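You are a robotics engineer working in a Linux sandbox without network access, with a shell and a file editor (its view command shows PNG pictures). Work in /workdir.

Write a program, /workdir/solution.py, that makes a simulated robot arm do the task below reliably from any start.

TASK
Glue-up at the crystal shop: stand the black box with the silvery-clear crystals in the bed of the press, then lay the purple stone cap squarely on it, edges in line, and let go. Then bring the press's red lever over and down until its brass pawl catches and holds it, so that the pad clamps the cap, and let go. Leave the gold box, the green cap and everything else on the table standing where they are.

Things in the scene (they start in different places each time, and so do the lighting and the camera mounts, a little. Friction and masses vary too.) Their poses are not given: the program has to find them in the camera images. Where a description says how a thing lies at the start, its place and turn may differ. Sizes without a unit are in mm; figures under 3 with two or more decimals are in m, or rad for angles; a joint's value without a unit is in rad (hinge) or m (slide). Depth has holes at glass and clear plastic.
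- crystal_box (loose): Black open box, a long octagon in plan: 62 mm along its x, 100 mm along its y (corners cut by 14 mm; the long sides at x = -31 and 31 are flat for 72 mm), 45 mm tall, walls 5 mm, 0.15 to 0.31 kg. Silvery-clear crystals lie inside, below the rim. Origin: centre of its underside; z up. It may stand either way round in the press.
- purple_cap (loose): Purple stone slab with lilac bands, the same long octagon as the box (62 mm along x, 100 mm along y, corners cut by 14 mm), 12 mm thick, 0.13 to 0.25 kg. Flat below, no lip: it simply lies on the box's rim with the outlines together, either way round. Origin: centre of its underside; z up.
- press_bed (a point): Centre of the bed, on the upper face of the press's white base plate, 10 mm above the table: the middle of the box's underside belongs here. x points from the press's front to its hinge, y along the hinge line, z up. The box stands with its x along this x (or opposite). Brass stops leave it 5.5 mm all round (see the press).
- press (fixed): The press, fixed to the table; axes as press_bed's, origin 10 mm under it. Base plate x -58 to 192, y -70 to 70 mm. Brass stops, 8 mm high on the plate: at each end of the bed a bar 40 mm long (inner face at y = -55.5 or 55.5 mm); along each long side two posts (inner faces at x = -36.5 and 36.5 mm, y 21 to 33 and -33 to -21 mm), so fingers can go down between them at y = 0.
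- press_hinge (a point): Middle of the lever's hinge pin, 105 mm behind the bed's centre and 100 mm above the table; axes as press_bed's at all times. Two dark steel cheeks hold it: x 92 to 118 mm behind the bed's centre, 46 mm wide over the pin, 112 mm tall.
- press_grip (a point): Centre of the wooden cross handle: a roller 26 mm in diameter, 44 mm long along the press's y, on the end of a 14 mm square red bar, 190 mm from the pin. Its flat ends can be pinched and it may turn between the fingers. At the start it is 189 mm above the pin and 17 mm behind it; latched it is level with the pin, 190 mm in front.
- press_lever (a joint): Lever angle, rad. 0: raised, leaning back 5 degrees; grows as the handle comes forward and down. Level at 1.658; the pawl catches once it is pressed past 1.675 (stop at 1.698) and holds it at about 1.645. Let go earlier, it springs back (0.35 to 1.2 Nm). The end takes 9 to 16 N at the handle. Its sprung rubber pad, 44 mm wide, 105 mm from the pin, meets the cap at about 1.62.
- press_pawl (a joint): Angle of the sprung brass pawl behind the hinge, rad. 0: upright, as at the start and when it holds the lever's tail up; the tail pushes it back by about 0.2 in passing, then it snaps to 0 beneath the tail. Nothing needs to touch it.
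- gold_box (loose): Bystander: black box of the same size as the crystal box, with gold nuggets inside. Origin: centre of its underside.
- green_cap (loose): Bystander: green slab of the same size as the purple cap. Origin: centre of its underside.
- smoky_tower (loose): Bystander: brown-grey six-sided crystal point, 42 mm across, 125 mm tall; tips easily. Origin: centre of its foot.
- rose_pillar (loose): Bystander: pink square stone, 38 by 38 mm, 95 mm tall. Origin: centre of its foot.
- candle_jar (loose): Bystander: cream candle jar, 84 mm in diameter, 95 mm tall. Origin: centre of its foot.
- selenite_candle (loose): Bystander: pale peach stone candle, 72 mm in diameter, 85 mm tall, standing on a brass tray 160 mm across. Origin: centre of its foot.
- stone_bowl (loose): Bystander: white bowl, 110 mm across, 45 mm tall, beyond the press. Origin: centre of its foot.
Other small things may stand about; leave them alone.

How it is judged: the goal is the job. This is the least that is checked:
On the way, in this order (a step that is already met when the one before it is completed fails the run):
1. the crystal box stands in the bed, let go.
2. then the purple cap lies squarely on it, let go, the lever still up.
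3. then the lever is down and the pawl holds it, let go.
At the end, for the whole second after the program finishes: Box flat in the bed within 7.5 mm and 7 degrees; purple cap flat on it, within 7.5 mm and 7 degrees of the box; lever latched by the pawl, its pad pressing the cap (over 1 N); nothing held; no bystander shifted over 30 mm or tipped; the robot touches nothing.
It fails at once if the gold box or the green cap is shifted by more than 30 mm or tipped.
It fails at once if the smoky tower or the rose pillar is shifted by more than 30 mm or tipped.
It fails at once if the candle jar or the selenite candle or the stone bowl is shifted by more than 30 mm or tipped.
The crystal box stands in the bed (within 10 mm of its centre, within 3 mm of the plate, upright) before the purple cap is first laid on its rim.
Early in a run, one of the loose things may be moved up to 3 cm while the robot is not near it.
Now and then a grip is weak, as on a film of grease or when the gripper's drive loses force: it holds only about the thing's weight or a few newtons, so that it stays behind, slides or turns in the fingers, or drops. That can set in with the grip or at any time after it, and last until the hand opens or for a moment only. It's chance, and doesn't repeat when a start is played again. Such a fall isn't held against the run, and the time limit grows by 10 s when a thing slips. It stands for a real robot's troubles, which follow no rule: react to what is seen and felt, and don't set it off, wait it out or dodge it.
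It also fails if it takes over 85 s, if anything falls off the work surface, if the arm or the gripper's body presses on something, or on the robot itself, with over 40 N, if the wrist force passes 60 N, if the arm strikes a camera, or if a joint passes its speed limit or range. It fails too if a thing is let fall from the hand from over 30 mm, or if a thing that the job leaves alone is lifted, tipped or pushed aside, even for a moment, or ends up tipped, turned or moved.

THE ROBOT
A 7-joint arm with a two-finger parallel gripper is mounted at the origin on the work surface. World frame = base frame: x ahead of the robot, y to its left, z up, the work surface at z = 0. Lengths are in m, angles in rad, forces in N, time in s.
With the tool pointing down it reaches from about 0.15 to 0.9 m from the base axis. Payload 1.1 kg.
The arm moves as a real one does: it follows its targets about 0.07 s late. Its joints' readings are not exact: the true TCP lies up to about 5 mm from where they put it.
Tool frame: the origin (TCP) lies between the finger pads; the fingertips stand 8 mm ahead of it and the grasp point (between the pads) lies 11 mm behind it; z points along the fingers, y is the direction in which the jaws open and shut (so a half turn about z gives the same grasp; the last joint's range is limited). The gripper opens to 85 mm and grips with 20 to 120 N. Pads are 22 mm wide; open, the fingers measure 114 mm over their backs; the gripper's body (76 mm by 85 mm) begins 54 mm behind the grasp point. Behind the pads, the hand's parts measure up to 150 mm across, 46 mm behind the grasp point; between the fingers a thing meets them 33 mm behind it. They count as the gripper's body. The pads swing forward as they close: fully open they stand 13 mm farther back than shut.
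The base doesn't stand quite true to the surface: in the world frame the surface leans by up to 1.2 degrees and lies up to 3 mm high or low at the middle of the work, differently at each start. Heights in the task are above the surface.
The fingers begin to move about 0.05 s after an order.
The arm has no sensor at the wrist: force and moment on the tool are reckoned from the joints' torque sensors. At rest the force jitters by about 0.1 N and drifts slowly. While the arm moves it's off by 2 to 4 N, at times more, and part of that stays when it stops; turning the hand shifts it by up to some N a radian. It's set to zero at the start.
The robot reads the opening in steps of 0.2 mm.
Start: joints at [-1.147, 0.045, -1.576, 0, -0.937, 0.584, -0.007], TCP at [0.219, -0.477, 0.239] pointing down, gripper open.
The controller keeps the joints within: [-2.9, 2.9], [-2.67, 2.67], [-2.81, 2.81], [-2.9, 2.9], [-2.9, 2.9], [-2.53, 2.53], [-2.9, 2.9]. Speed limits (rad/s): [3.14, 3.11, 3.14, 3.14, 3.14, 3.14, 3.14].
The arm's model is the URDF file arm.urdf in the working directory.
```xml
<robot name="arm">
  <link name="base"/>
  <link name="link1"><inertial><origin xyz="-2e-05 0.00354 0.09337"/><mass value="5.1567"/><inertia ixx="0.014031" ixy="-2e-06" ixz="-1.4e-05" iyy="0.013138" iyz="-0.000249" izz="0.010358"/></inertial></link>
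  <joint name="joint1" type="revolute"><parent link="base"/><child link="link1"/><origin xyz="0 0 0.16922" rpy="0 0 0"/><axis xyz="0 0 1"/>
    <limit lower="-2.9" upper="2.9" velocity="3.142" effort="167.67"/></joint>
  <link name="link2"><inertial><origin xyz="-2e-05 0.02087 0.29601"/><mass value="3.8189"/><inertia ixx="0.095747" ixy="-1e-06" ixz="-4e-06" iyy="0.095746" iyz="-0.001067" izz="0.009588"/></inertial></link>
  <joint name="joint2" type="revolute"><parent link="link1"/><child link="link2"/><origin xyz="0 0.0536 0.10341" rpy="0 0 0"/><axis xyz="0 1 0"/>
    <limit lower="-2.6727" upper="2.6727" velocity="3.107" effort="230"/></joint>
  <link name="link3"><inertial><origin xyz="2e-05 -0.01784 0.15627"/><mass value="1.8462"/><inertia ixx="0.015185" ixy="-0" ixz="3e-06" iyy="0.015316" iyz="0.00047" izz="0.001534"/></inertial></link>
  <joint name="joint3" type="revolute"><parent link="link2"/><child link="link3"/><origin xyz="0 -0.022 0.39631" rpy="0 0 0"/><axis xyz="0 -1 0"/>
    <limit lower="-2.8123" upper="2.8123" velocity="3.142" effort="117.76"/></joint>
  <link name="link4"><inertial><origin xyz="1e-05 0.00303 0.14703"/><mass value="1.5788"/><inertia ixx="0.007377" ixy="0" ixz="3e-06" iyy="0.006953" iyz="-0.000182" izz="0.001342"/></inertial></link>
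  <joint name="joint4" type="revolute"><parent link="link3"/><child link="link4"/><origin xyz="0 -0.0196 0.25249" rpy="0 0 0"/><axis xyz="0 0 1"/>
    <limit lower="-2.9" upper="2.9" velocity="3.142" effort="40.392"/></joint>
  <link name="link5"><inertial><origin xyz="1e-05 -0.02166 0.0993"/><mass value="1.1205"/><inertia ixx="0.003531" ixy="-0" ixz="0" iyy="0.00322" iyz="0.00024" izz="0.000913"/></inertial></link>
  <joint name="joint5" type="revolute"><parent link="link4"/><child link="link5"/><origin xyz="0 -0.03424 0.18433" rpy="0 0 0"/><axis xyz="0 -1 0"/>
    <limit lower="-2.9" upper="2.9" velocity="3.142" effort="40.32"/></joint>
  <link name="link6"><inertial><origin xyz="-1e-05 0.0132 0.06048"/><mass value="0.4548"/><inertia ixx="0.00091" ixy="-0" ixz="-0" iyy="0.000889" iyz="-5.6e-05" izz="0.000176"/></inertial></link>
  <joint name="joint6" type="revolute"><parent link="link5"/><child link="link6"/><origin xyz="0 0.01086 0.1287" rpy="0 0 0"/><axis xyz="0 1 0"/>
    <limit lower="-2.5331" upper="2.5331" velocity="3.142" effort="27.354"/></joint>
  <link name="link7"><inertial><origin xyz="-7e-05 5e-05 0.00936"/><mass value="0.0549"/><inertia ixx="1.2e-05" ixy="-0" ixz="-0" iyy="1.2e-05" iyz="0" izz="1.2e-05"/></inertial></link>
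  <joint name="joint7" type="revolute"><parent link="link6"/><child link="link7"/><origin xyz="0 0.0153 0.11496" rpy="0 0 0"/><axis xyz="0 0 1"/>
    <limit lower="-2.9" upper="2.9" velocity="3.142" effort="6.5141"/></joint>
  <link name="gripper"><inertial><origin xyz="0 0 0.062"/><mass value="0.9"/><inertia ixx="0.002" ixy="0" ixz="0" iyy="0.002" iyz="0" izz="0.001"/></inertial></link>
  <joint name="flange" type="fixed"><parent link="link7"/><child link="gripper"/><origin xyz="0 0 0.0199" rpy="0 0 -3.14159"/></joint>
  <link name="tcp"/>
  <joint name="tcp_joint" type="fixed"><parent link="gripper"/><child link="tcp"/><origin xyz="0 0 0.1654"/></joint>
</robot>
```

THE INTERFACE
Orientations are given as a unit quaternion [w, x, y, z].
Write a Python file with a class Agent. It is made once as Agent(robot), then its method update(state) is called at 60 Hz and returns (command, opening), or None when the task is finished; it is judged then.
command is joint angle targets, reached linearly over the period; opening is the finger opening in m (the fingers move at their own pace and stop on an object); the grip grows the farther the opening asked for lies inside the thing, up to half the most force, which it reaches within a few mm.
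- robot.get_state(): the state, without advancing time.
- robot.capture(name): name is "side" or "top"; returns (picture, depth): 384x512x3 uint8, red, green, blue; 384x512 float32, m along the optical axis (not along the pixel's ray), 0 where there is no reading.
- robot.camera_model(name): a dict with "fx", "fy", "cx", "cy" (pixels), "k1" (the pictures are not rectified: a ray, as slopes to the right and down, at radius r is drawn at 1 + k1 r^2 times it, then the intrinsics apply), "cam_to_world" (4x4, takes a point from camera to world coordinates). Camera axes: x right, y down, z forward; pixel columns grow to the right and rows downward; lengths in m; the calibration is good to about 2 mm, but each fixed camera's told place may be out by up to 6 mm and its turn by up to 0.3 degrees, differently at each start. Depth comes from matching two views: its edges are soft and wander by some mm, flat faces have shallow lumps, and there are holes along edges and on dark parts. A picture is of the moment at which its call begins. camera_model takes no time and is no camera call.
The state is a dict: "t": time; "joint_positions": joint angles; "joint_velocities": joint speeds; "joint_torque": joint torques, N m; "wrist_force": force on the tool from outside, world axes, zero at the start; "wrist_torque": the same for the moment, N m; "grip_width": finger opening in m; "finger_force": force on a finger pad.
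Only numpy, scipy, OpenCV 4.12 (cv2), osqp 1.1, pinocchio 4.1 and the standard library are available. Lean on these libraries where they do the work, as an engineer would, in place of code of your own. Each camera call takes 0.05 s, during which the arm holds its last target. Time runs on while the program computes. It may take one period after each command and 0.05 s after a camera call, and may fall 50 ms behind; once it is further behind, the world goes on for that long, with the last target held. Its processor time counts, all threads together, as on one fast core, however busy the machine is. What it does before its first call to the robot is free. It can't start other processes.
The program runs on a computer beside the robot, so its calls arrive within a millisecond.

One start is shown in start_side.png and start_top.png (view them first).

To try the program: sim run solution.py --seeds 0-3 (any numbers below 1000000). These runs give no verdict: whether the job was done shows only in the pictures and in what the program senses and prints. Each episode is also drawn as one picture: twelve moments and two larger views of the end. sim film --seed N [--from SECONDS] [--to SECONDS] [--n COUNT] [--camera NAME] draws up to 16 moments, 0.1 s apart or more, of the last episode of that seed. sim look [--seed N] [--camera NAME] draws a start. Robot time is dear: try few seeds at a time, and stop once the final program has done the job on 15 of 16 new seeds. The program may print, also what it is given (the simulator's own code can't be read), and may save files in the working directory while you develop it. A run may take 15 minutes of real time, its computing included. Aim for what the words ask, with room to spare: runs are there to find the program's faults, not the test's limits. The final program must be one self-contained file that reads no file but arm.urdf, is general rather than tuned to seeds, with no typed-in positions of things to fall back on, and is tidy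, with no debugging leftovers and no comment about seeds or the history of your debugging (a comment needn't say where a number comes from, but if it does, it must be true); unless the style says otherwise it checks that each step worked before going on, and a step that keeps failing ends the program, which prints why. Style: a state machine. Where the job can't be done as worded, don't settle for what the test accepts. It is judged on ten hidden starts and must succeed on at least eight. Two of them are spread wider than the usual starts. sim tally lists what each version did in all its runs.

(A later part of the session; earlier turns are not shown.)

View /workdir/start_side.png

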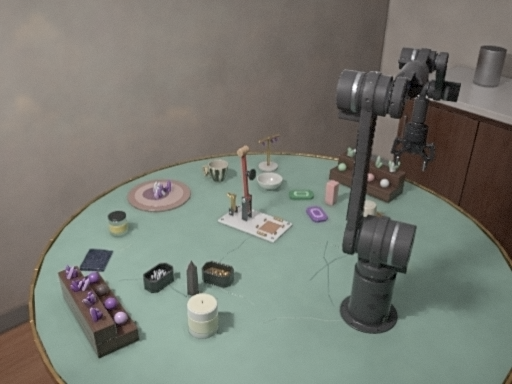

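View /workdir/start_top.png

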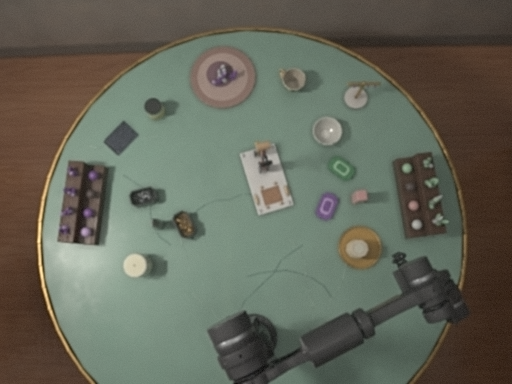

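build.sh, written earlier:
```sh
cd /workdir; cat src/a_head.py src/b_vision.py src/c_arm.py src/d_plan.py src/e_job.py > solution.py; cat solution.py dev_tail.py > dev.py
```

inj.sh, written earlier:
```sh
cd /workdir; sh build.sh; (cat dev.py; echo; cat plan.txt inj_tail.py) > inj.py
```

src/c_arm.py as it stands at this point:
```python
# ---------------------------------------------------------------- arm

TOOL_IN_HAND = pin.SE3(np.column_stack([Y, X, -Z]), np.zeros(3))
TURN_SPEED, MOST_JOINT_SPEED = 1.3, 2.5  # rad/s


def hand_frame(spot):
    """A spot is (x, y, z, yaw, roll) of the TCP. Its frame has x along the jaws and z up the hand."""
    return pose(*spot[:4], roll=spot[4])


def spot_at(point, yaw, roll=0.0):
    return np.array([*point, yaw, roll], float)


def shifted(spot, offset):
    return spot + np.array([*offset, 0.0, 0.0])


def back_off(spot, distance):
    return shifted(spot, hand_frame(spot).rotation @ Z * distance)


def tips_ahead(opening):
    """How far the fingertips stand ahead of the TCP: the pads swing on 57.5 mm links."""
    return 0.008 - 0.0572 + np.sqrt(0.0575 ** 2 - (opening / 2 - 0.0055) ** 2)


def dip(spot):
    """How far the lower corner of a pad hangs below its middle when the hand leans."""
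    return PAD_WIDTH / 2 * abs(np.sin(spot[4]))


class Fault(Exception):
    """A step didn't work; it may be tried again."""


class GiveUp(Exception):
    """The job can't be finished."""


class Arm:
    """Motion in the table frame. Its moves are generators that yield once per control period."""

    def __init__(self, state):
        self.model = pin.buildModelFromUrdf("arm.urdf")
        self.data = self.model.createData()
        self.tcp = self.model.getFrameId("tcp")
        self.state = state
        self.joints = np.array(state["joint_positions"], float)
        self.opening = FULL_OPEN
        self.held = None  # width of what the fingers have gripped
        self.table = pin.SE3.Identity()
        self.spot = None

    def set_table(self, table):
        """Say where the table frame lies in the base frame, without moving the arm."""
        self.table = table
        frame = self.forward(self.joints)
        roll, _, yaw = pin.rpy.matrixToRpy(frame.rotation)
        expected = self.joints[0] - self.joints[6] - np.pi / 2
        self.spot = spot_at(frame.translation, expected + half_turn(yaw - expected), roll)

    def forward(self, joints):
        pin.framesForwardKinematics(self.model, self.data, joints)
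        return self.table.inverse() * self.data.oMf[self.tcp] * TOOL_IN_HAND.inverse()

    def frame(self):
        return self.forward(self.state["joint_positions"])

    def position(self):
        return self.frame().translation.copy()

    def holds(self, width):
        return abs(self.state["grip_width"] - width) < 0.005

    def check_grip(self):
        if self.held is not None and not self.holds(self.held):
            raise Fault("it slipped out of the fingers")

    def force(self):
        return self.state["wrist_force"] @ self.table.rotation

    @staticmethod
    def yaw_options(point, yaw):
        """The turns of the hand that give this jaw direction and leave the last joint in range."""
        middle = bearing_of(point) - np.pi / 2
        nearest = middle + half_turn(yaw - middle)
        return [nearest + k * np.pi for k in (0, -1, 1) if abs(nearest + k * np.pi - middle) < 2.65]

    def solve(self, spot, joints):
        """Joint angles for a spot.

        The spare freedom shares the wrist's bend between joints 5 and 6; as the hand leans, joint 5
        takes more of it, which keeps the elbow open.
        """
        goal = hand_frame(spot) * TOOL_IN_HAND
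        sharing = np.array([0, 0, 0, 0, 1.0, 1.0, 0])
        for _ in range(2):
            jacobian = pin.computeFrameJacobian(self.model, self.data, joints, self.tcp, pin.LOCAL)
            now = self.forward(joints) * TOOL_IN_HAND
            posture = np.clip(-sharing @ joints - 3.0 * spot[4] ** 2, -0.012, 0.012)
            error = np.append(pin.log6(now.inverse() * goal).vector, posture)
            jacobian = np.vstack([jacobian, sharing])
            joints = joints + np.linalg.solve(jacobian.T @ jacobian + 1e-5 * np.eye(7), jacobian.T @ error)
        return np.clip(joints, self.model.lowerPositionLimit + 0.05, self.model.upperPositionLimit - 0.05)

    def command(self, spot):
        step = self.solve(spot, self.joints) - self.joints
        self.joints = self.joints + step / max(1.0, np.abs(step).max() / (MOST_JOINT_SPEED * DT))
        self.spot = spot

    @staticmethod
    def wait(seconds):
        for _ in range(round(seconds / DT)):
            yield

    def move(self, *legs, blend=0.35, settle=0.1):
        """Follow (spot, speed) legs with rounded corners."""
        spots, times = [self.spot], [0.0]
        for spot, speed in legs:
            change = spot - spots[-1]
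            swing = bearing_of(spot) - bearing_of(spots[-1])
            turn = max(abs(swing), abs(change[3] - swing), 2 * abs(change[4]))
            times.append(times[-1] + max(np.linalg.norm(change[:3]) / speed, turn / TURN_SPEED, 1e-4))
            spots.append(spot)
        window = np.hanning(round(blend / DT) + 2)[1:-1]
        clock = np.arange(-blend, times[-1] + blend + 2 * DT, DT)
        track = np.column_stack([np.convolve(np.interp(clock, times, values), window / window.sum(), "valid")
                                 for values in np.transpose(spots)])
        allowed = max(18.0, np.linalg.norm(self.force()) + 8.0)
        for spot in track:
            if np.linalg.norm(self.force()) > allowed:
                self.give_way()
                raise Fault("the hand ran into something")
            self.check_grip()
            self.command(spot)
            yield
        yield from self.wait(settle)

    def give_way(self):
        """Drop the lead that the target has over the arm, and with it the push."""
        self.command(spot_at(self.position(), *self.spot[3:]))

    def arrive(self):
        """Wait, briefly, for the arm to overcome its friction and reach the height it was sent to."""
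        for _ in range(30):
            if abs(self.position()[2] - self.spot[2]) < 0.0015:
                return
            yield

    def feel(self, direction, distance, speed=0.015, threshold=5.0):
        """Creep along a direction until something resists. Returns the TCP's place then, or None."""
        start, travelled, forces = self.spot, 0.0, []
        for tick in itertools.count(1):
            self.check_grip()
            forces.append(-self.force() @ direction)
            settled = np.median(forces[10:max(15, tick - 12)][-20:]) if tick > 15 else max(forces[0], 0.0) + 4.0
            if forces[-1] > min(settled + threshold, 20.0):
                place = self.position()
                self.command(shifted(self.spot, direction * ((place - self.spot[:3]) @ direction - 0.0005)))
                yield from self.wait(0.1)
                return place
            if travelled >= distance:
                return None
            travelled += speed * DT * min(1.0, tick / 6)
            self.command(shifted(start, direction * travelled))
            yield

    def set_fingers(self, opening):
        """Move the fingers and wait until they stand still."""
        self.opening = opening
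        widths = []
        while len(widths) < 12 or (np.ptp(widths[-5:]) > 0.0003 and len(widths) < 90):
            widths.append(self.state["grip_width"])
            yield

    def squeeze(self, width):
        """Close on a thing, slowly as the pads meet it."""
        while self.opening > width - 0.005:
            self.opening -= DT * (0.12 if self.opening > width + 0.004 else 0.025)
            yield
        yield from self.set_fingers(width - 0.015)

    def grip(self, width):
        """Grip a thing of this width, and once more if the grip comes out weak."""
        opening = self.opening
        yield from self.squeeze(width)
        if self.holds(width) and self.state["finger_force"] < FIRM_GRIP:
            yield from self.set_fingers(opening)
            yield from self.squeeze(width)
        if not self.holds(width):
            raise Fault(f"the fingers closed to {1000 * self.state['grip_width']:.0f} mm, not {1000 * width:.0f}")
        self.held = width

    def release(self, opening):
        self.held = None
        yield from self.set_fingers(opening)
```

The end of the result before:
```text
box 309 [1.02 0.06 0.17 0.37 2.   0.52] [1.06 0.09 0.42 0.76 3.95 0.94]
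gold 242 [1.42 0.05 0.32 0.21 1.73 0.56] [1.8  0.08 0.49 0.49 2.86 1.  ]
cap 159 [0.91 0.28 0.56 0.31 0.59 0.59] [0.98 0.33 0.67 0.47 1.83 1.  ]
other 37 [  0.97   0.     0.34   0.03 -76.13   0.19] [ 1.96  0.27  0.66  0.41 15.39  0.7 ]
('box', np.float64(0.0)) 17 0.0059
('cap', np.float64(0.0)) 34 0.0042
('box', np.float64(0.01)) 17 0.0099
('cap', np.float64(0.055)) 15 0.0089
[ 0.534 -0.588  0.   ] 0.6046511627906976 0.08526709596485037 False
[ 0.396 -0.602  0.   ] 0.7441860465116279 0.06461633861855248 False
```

```bash
cd /workdir; sed -i 's/ahead of the TCP: the pads swing on 57.5 mm links\./ahead of the TCP: they swing back on an arc as they open./' src/c_arm.py
cat > plan.txt <<'E'
PLAN={'7738':[('carry','box',0.0,.6,.066),('set_down','cap',0.0,.3,.066)],'5561':[('carry','cap',2.9,.3,.066)]}
BIAS={'4780':-.005}
OFF={}
E
sh inj.sh; sim run inj.py --seeds 5,7,8
```

```text
seed 5: ran (60.17 s, 1.08 s of it while the program computed)
  peaks (forces smoothed over 0.04 s; joint_speed as a share of its limit): {'wrist_N': 30.62, 'joint_speed': 0.46}
  printed:
    id 4780
      11.2 felt table ([-2.5, -3.4, -1.9], [1.1, 0.0, 0.0]) press ([528.1, 8.1, 0.0], [0.0, 0.0, -7.7])
      grasp slide 0 roll 0.00 open 85 gap 59
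      18.2 grasped ([632.2, -329.6, 0.0], [0.0, -0.0, 125.7]) 0.06125 61
      in hand ([0.0, 0.0, -20.3], [0.0, -0.0, 0.0]) -> ([0.0, 0.4, -20.4], [-0.0, -0.0, 0.0]) q 0.91 0.91
      box was off by []
      box was off by [2.9 3.1]
      let go at ([-0.3, -8.5, 8.2], [0.0, -0.1, 180.0])
      grasp slide 0 roll 0.00 open 85 gap 46
      38.1 grasped ([428.6, 248.4, -0.1], [0.0, -0.0, 171.3]) 0.06027 64
      in hand ([0.0, 0.0, -4.3], [0.0, -0.0, 0.0]) -> ([0.0, 2.9, -4.2], [0.0, -0.0, 0.0]) q 1.00 1.00
      let go at ([-0.1, -0.2, 55.7], [0.0, -0.0, 180.0])
     45.5 s  the cap lies on the box, seen 1.3 mm and 0.0 deg off
     58.6 s  the job is done
seed 7: ran (65.97 s, 1.23 s of it while the program computed)
  peaks (forces smoothed over 0.04 s; joint_speed as a share of its limit): {'wrist_N': 28.53, 'joint_speed': 0.47}
  printed:
    id 5561
      11.1 felt table ([-3.5, -1.3, -5.0], [0.8, -0.6, 0.0]) press ([481.8, 24.1, 0.0], [0.0, 0.0, -9.4])
      grasp slide 0 roll 0.00 open 85 gap 30
      17.6 grasped ([363.0, 344.8, 0.0], [0.0, -0.0, 77.8]) 0.06125 61
      in hand ([0.0, 0.0, -20.3], [0.0, -0.0, 0.0]) -> ([0.0, 6.1, -20.5], [-0.0, -0.0, 0.0]) q 0.96 0.96
      box was off by [2.9 3.2]
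      let go at ([0.4, -3.0, 8.4], [0.0, 0.0, 180.0])
      grasp slide 0 roll 0.00 open 85 gap 48
      34.2 grasped ([556.4, -301.3, -0.1], [0.0, -0.0, 114.3]) 0.06027 64
      in hand ([0.0, 0.0, -4.3], [0.0, -0.0, 0.0]) -> ([0.0, 3.4, -4.6], [-0.0, -0.0, 0.0]) q 0.93 0.93
      INJECT 37.1 ['carry', 'cap', 2.9, 0.3, 0.066]
     37.6 s  CARRY: it slipped out of the fingers
      let go at ([-64.4, -1.9, 66.3], [0.2, -0.5, 168.6])
      grasp slide 16 roll -0.15 open 77 gap 4
      44.5 grasped ([381.9, 37.8, -0.6], [0.0, -0.0, 137.4]) 0.06027 64
      in hand ([0.0, -14.9, -8.3], [8.6, -0.0, 0.0]) -> ([0.0, -14.0, -5.0], [3.9, -0.0, 0.0]) q 0.61 0.86
      let go at ([0.6, -0.1, 55.8], [-0.0, -0.0, 180.0])
     51.5 s  the cap lies on the box, seen 1.4 mm and 0.4 deg off
     64.4 s  the job is done
seed 8: ran (65.76 s, 1.26 s of it while the program computed)
  peaks (forces smoothed over 0.04 s; joint_speed as a share of its limit): {'wrist_N': 30.98, 'joint_speed': 0.46}
  printed:
    id 7738
      11.1 felt table ([-4.0, -0.8, 1.6], [-0.1, 0.4, 0.0]) press ([531.4, 43.9, 0.0], [0.0, -0.0, 9.7])
      grasp slide 0 roll 0.00 open 85 gap 42
      17.8 grasped ([432.8, -243.4, 0.0], [0.0, -0.0, 35.8]) 0.06125 61
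      INJECT 17.8 ['carry', 'box', 0.0, 0.6, 0.066]
     18.5 s  CARRY: it slipped out of the fingers
      let go at ([-138.2, -239.6, 48.1], [0.3, 0.2, -162.3])
      grasp slide 0 roll 0.00 open 85 gap 37
      25.2 grasped ([431.5, -244.7, 0.0], [0.0, -0.0, 36.1]) 0.06125 61
      in hand ([0.0, 0.0, -20.3], [0.0, -0.0, 0.0]) -> ([0.0, -2.4, -20.4], [0.0, -0.0, 0.0]) q 0.98 0.98
      box was off by [2.5 2.9]
      let go at ([-0.4, -2.7, 9.2], [-0.0, -0.1, 180.0])
      grasp slide 0 roll 0.00 open 85 gap 20
      42.4 grasped ([511.9, -465.1, 0.4], [0.0, -0.0, 115.5]) 0.06027 64
      in hand ([0.0, 0.0, -4.3], [0.0, -0.0, 0.0]) -> ([0.0, -0.2, -4.4], [-0.0, -0.0, 0.0]) q 1.00 1.00
      INJECT 48.0 ['set_down', 'cap', 0.0, 0.3, 0.066]
     48.4 s  SET_DOWN: it slipped out of the fingers
      let go at ([-0.3, 0.0, 68.4], [-0.0, -0.0, 180.0])
     51.1 s  the cap lies on the box, seen 1.1 mm and 0.3 deg off
     64.2 s  the job is done
seed 5 drawn, picture: /workdir/pics/film_40_5.png
seed 7 drawn, picture: /workdir/pics/film_40_7.png
seed 8 drawn, picture: /workdir/pics/film_40_8.png
3 run
```

```bash
cd /workdir; sh build.sh; md5sum solution.py; sim run solution.py --seeds 1000-1007
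```

```text
9bfd9d0e78d125c4ef719fe8a40434b6  solution.py
seed 1000: ran (57.05 s, 0.97 s of it while the program computed)
  peaks (forces smoothed over 0.04 s; joint_speed as a share of its limit): {'wrist_N': 30.29, 'joint_speed': 0.47}
  printed:
     42.9 s  the cap lies on the box, seen 0.7 mm and 0.8 deg off
     55.6 s  the job is done
seed 1001: ran (57.01 s, 0.88 s of it while the program computed)
  peaks (forces smoothed over 0.04 s; joint_speed as a share of its limit): {'wrist_N': 28.28, 'joint_speed': 0.45}
  printed:
     42.9 s  the cap lies on the box, seen 1.1 mm and 0.4 deg off
     55.6 s  the job is done
seed 1002: ran (56.29 s, 1.16 s of it while the program computed)
  peaks (forces smoothed over 0.04 s; joint_speed as a share of its limit): {'wrist_N': 29.54, 'joint_speed': 0.47}
  printed:
     41.9 s  the cap lies on the box, seen 1.8 mm and 0.3 deg off
     54.8 s  the job is done
seed 1003: ran (56.83 s, 0.99 s of it while the program computed)
  peaks (forces smoothed over 0.04 s; joint_speed as a share of its limit): {'wrist_N': 26.94, 'joint_speed': 0.51}
  printed:
     42.4 s  the cap lies on the box, seen 2.5 mm and 1.4 deg off
     55.4 s  the job is done
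seed 1004: ran (58.3 s, 0.93 s of it while the program computed)
  peaks (forces smoothed over 0.04 s; joint_speed as a share of its limit): {'wrist_N': 28.54, 'joint_speed': 0.46}
  printed:
     43.9 s  the cap lies on the box, seen 2.2 mm and 0.7 deg off
     56.9 s  the job is done
seed 1005: ran (56.06 s, 0.91 s of it while the program computed)
  peaks (forces smoothed over 0.04 s; joint_speed as a share of its limit): {'wrist_N': 27.22, 'joint_speed': 0.44}
  printed:
     41.9 s  the cap lies on the box, seen 1.2 mm and 1.8 deg off
     54.6 s  the job is done
seed 1006: ran (57.13 s, 1.06 s of it while the program computed)
  peaks (forces smoothed over 0.04 s; joint_speed as a share of its limit): {'wrist_N': 27.27, 'joint_speed': 0.45}
  printed:
     42.9 s  the cap lies on the box, seen 0.8 mm and 0.6 deg off
     55.7 s  the job is done
seed 1007: ran (57.75 s, 1.18 s of it while the program computed)
  peaks (forces smoothed over 0.04 s; joint_speed as a share of its limit): {'wrist_N': 32.05, 'joint_speed': 0.54}
  printed:
     43.6 s  the cap lies on the box, seen 1.1 mm and 1.3 deg off
     56.3 s  the job is done
seed 1000 drawn, picture: /workdir/pics/film_48_1000.png
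seed 1001 drawn, picture: /workdir/pics/film_48_1001.png
seed 1002 drawn, picture: /workdir/pics/film_48_1002.png
seed 1003 drawn, picture: /workdir/pics/film_48_1003.png
seed 1004 drawn, picture: /workdir/pics/film_48_1004.png
seed 1005 drawn, picture: /workdir/pics/film_48_1005.png
seed 1006 drawn, picture: /workdir/pics/film_48_1006.png
seed 1007 drawn, picture: /workdir/pics/film_48_1007.png
8 run
```

```bash
cd /workdir; sim run solution.py --seeds 1008-1015; sim tally | tail -4; python3 - <<'E'
import cv2,glob,numpy as np
fs=[sorted(glob.glob(f'/workdir/pics/film_*_{s}.png'))[-1] for s in range(1000,1016)]
S=[cv2.resize(cv2.imread(f)[790:1090,640:1090],None,fx=1.1,fy=1.1,interpolation=cv2.INTER_CUBIC) for f in fs]
T=[cv2.resize(cv2.imread(f)[810:1010,140:460],None,fx=1.55,fy=1.55,interpolation=cv2.INTER_CUBIC) for f in fs]
for n,A in(('endS',S),('endT',T)): cv2.imwrite(f'/workdir/pics/{n}.png',np.vstack([np.hstack(A[k:k+4]) for k in range(0,16,4)]))
E
```

View /workdir/pics/endS.png

View /workdir/pics/endT.png

```text
seed 1008: ran (57.27 s, 1.0 s of it while the program computed)
  peaks (forces smoothed over 0.04 s; joint_speed as a share of its limit): {'wrist_N': 28.27, 'joint_speed': 0.47}
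  printed:
     43.3 s  the cap lies on the box, seen 2.3 mm and 0.1 deg off
     55.8 s  the job is done
seed 1009: ran (58.39 s, 0.89 s of it while the program computed)
  peaks (forces smoothed over 0.04 s; joint_speed as a share of its limit): {'wrist_N': 30.6, 'joint_speed': 0.45}
  printed:
     43.9 s  the cap lies on the box, seen 0.9 mm and 0.7 deg off
     56.9 s  the job is done
seed 1010: ran (58.54 s, 0.88 s of it while the program computed)
  peaks (forces smoothed over 0.04 s; joint_speed as a share of its limit): {'wrist_N': 26.53, 'joint_speed': 0.45}
  printed:
     44.5 s  the cap lies on the box, seen 1.1 mm and 0.2 deg off
     57.1 s  the job is done
seed 1011: ran (56.68 s, 1.03 s of it while the program computed)
  peaks (forces smoothed over 0.04 s; joint_speed as a share of its limit): {'wrist_N': 28.32, 'joint_speed': 0.48}
  printed:
     42.3 s  the cap lies on the box, seen 1.1 mm and 0.1 deg off
     55.2 s  the job is done
seed 1012: ran (58.08 s, 0.95 s of it while the program computed)
  peaks (forces smoothed over 0.04 s; joint_speed as a share of its limit): {'wrist_N': 27.87, 'joint_speed': 0.47}
  printed:
     43.8 s  the cap lies on the box, seen 2.0 mm and 0.3 deg off
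     56.6 s  the job is done
seed 1013: ran (64.81 s, 1.21 s of it while the program computed)
  peaks (forces smoothed over 0.04 s; joint_speed as a share of its limit): {'wrist_N': 29.28, 'joint_speed': 0.45}
  printed:
     18.2 s  CARRY: it slipped out of the fingers
     50.4 s  the cap lies on the box, seen 0.8 mm and 0.7 deg off
     63.4 s  the job is done
seed 1014: ran (58.72 s, 0.92 s of it while the program computed)
  peaks (forces smoothed over 0.04 s; joint_speed as a share of its limit): {'wrist_N': 29.15, 'joint_speed': 0.44}
  printed:
     44.8 s  the cap lies on the box, seen 1.6 mm and 0.9 deg off
     57.3 s  the job is done
seed 1015: ran (56.26 s, 0.96 s of it while the program computed)
  peaks (forces smoothed over 0.04 s; joint_speed as a share of its limit): {'wrist_N': 28.5, 'joint_speed': 0.57}
  printed:
     42.1 s  the cap lies on the box, seen 1.2 mm and 1.3 deg off
     54.8 s  the job is done
seed 1008 drawn, picture: /workdir/pics/film_56_1008.png
seed 1009 drawn, picture: /workdir/pics/film_56_1009.png
seed 1010 drawn, picture: /workdir/pics/film_56_1010.png
seed 1011 drawn, picture: /workdir/pics/film_56_1011.png
seed 1012 drawn, picture: /workdir/pics/film_56_1012.png
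seed 1013 drawn, picture: /workdir/pics/film_56_1013.png
seed 1014 drawn, picture: /workdir/pics/film_56_1014.png
seed 1015 drawn, picture: /workdir/pics/film_56_1015.png
8 run
version 11, inj.py: 4 runs, on seeds 0,2,4-5; peak wrist force 31 N, highest fall 1 mm, largest shift of a thing to be left alone 0 mm
version 12, dev.py: 6 runs, on seeds 202,209,214,219,221,223; peak wrist force 29 N, highest fall 0 mm, largest shift of a thing to be left alone 0 mm
version 13, inj.py: 3 runs, on seeds 5,7-8; peak wrist force 31 N, highest fall 40 mm, largest shift of a thing to be left alone 0 mm
version 14, solution.py as it stands: 16 runs, on seeds 1000-1015; peak wrist force 32 N, highest fall 0 mm, largest shift of a thing to be left alone 0 mm
```

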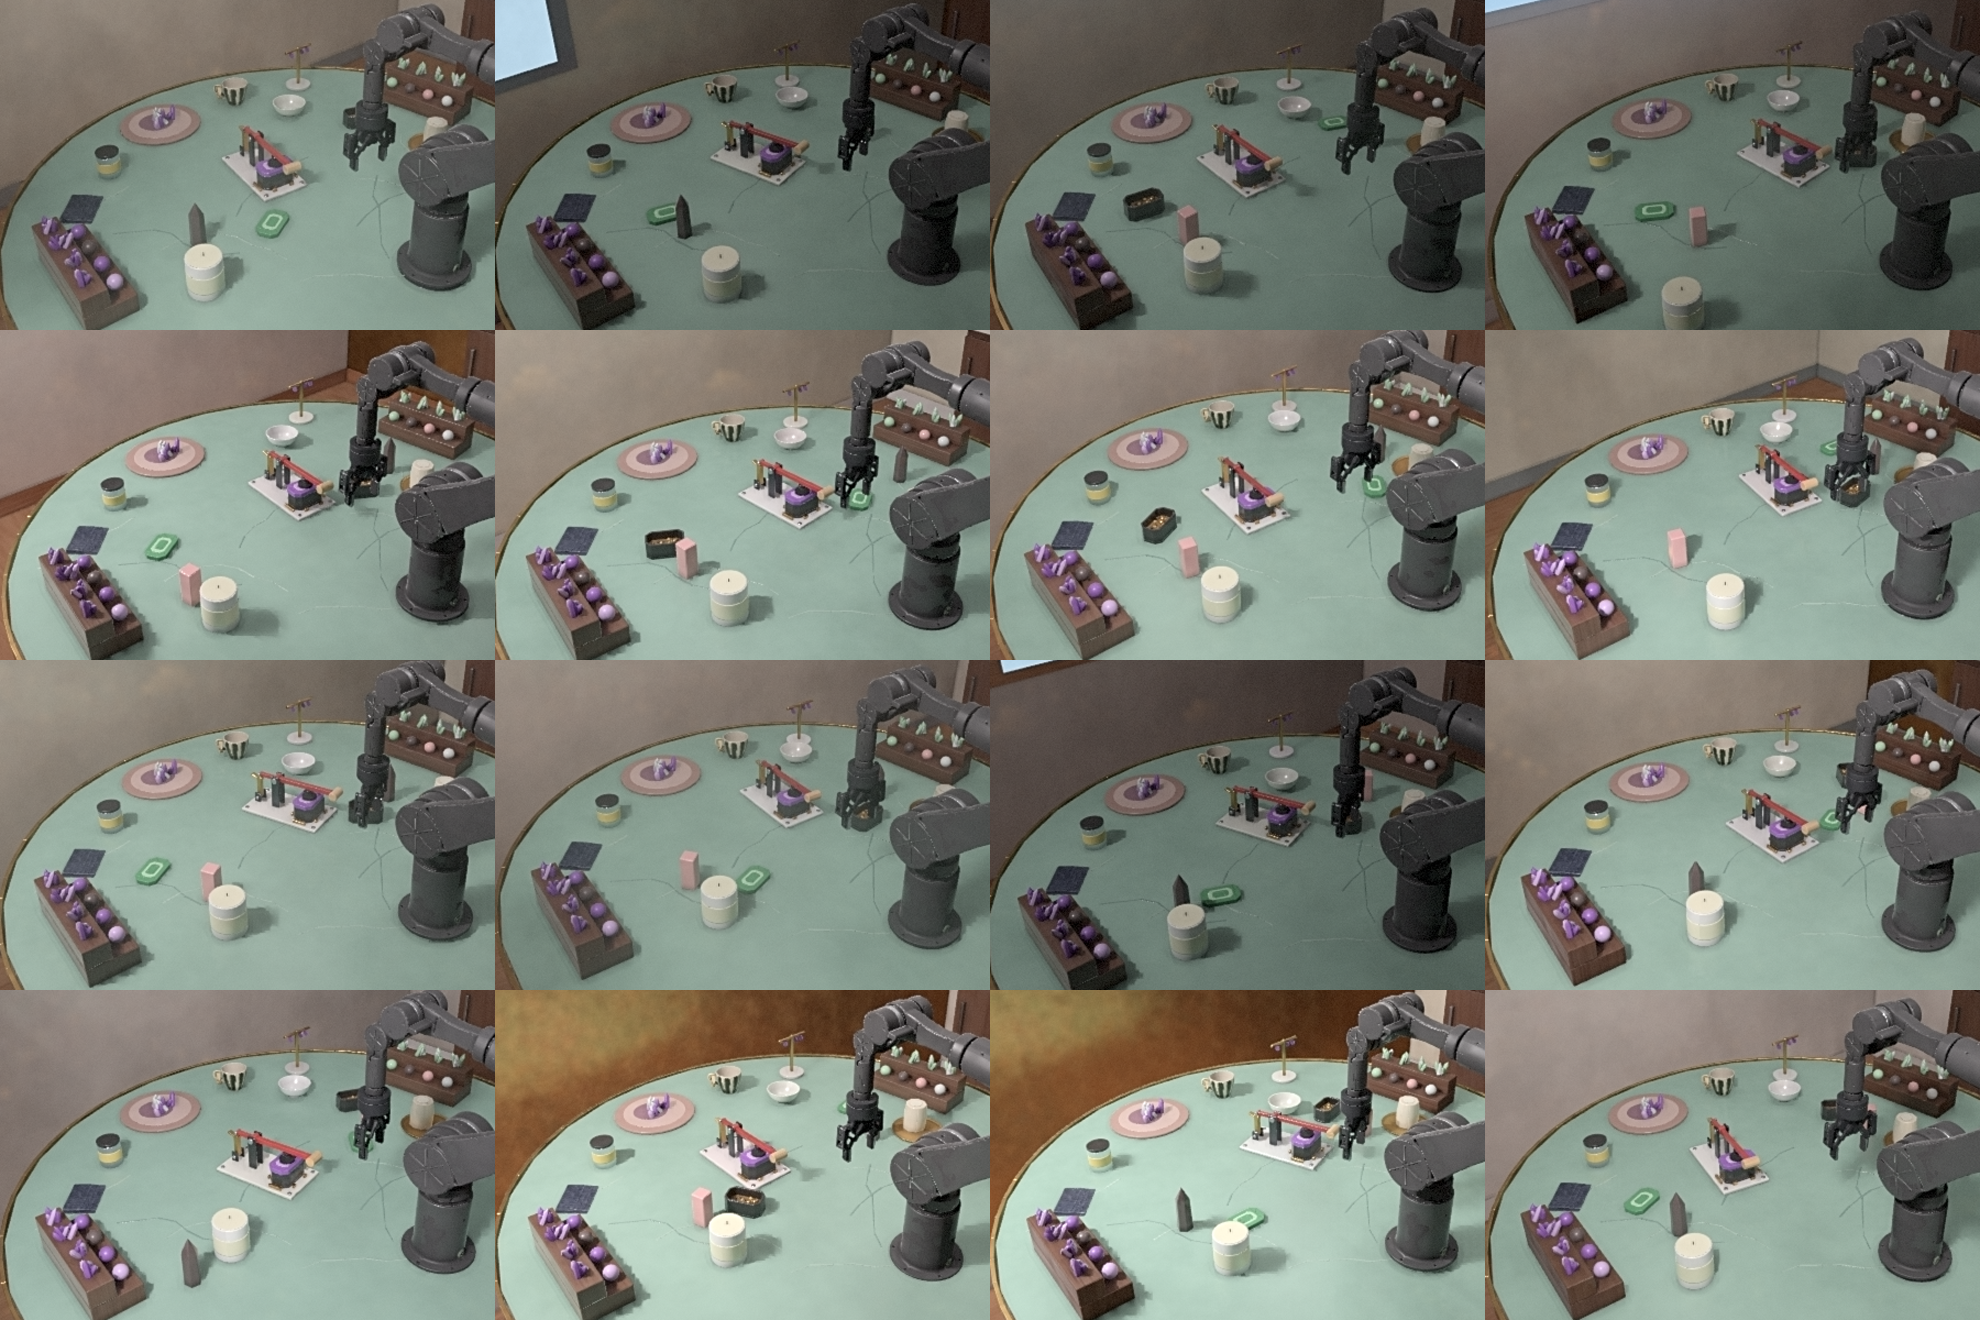

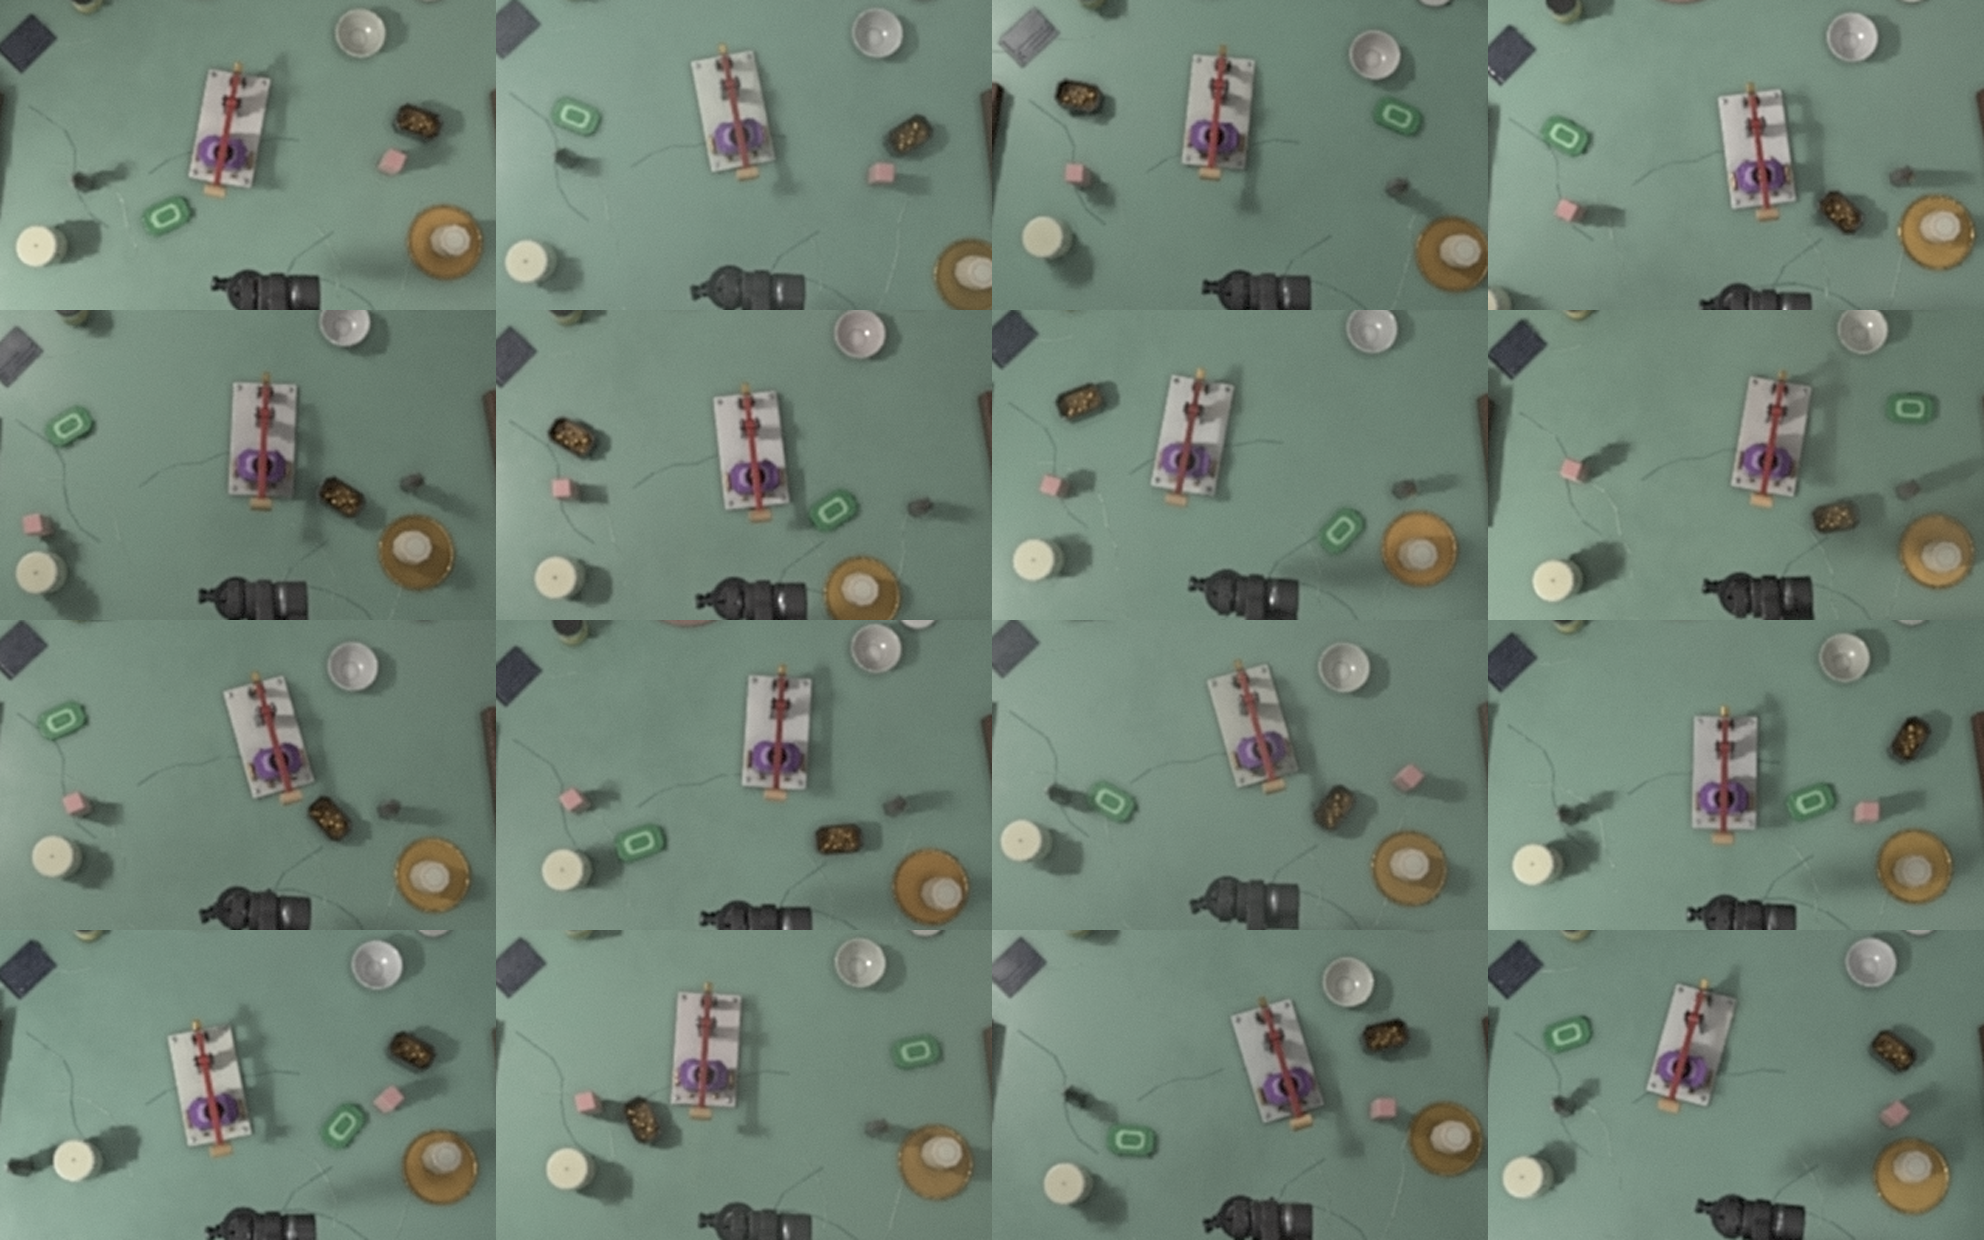

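```bash
cd /workdir; md5sum solution.py; grep -nEi "seed|debug|pickle|open\(|todo" solution.py; grep -n "print(\|^import\|^from" solution.py; mkdir -p dev; mv src data *_tail.py t*.py v.py v2.py ov.py lg.py pk.py grab.py exp1.py dev.py inj.py lev.py *.sh plan.txt looks.txt dev/; ls; sim tally | tail -1
```

```text
9bfd9d0e78d125c4ef719fe8a40434b6  solution.py
7:import collections
8:import enum
9:import itertools
11:import cv2
12:import numpy as np
13:import pinocchio as pin
14:from scipy import ndimage
741:        print(f"{self.arm.state['t']:5.1f} s  {text}")
arm.urdf
dev
pics
solution.py
start_side.png
start_top.png
version 14, solution.py as it stands: 16 runs, on seeds 1000-1015; peak wrist force 32 N, highest fall 0 mm, largest shift of a thing to be left alone 0 mm
```

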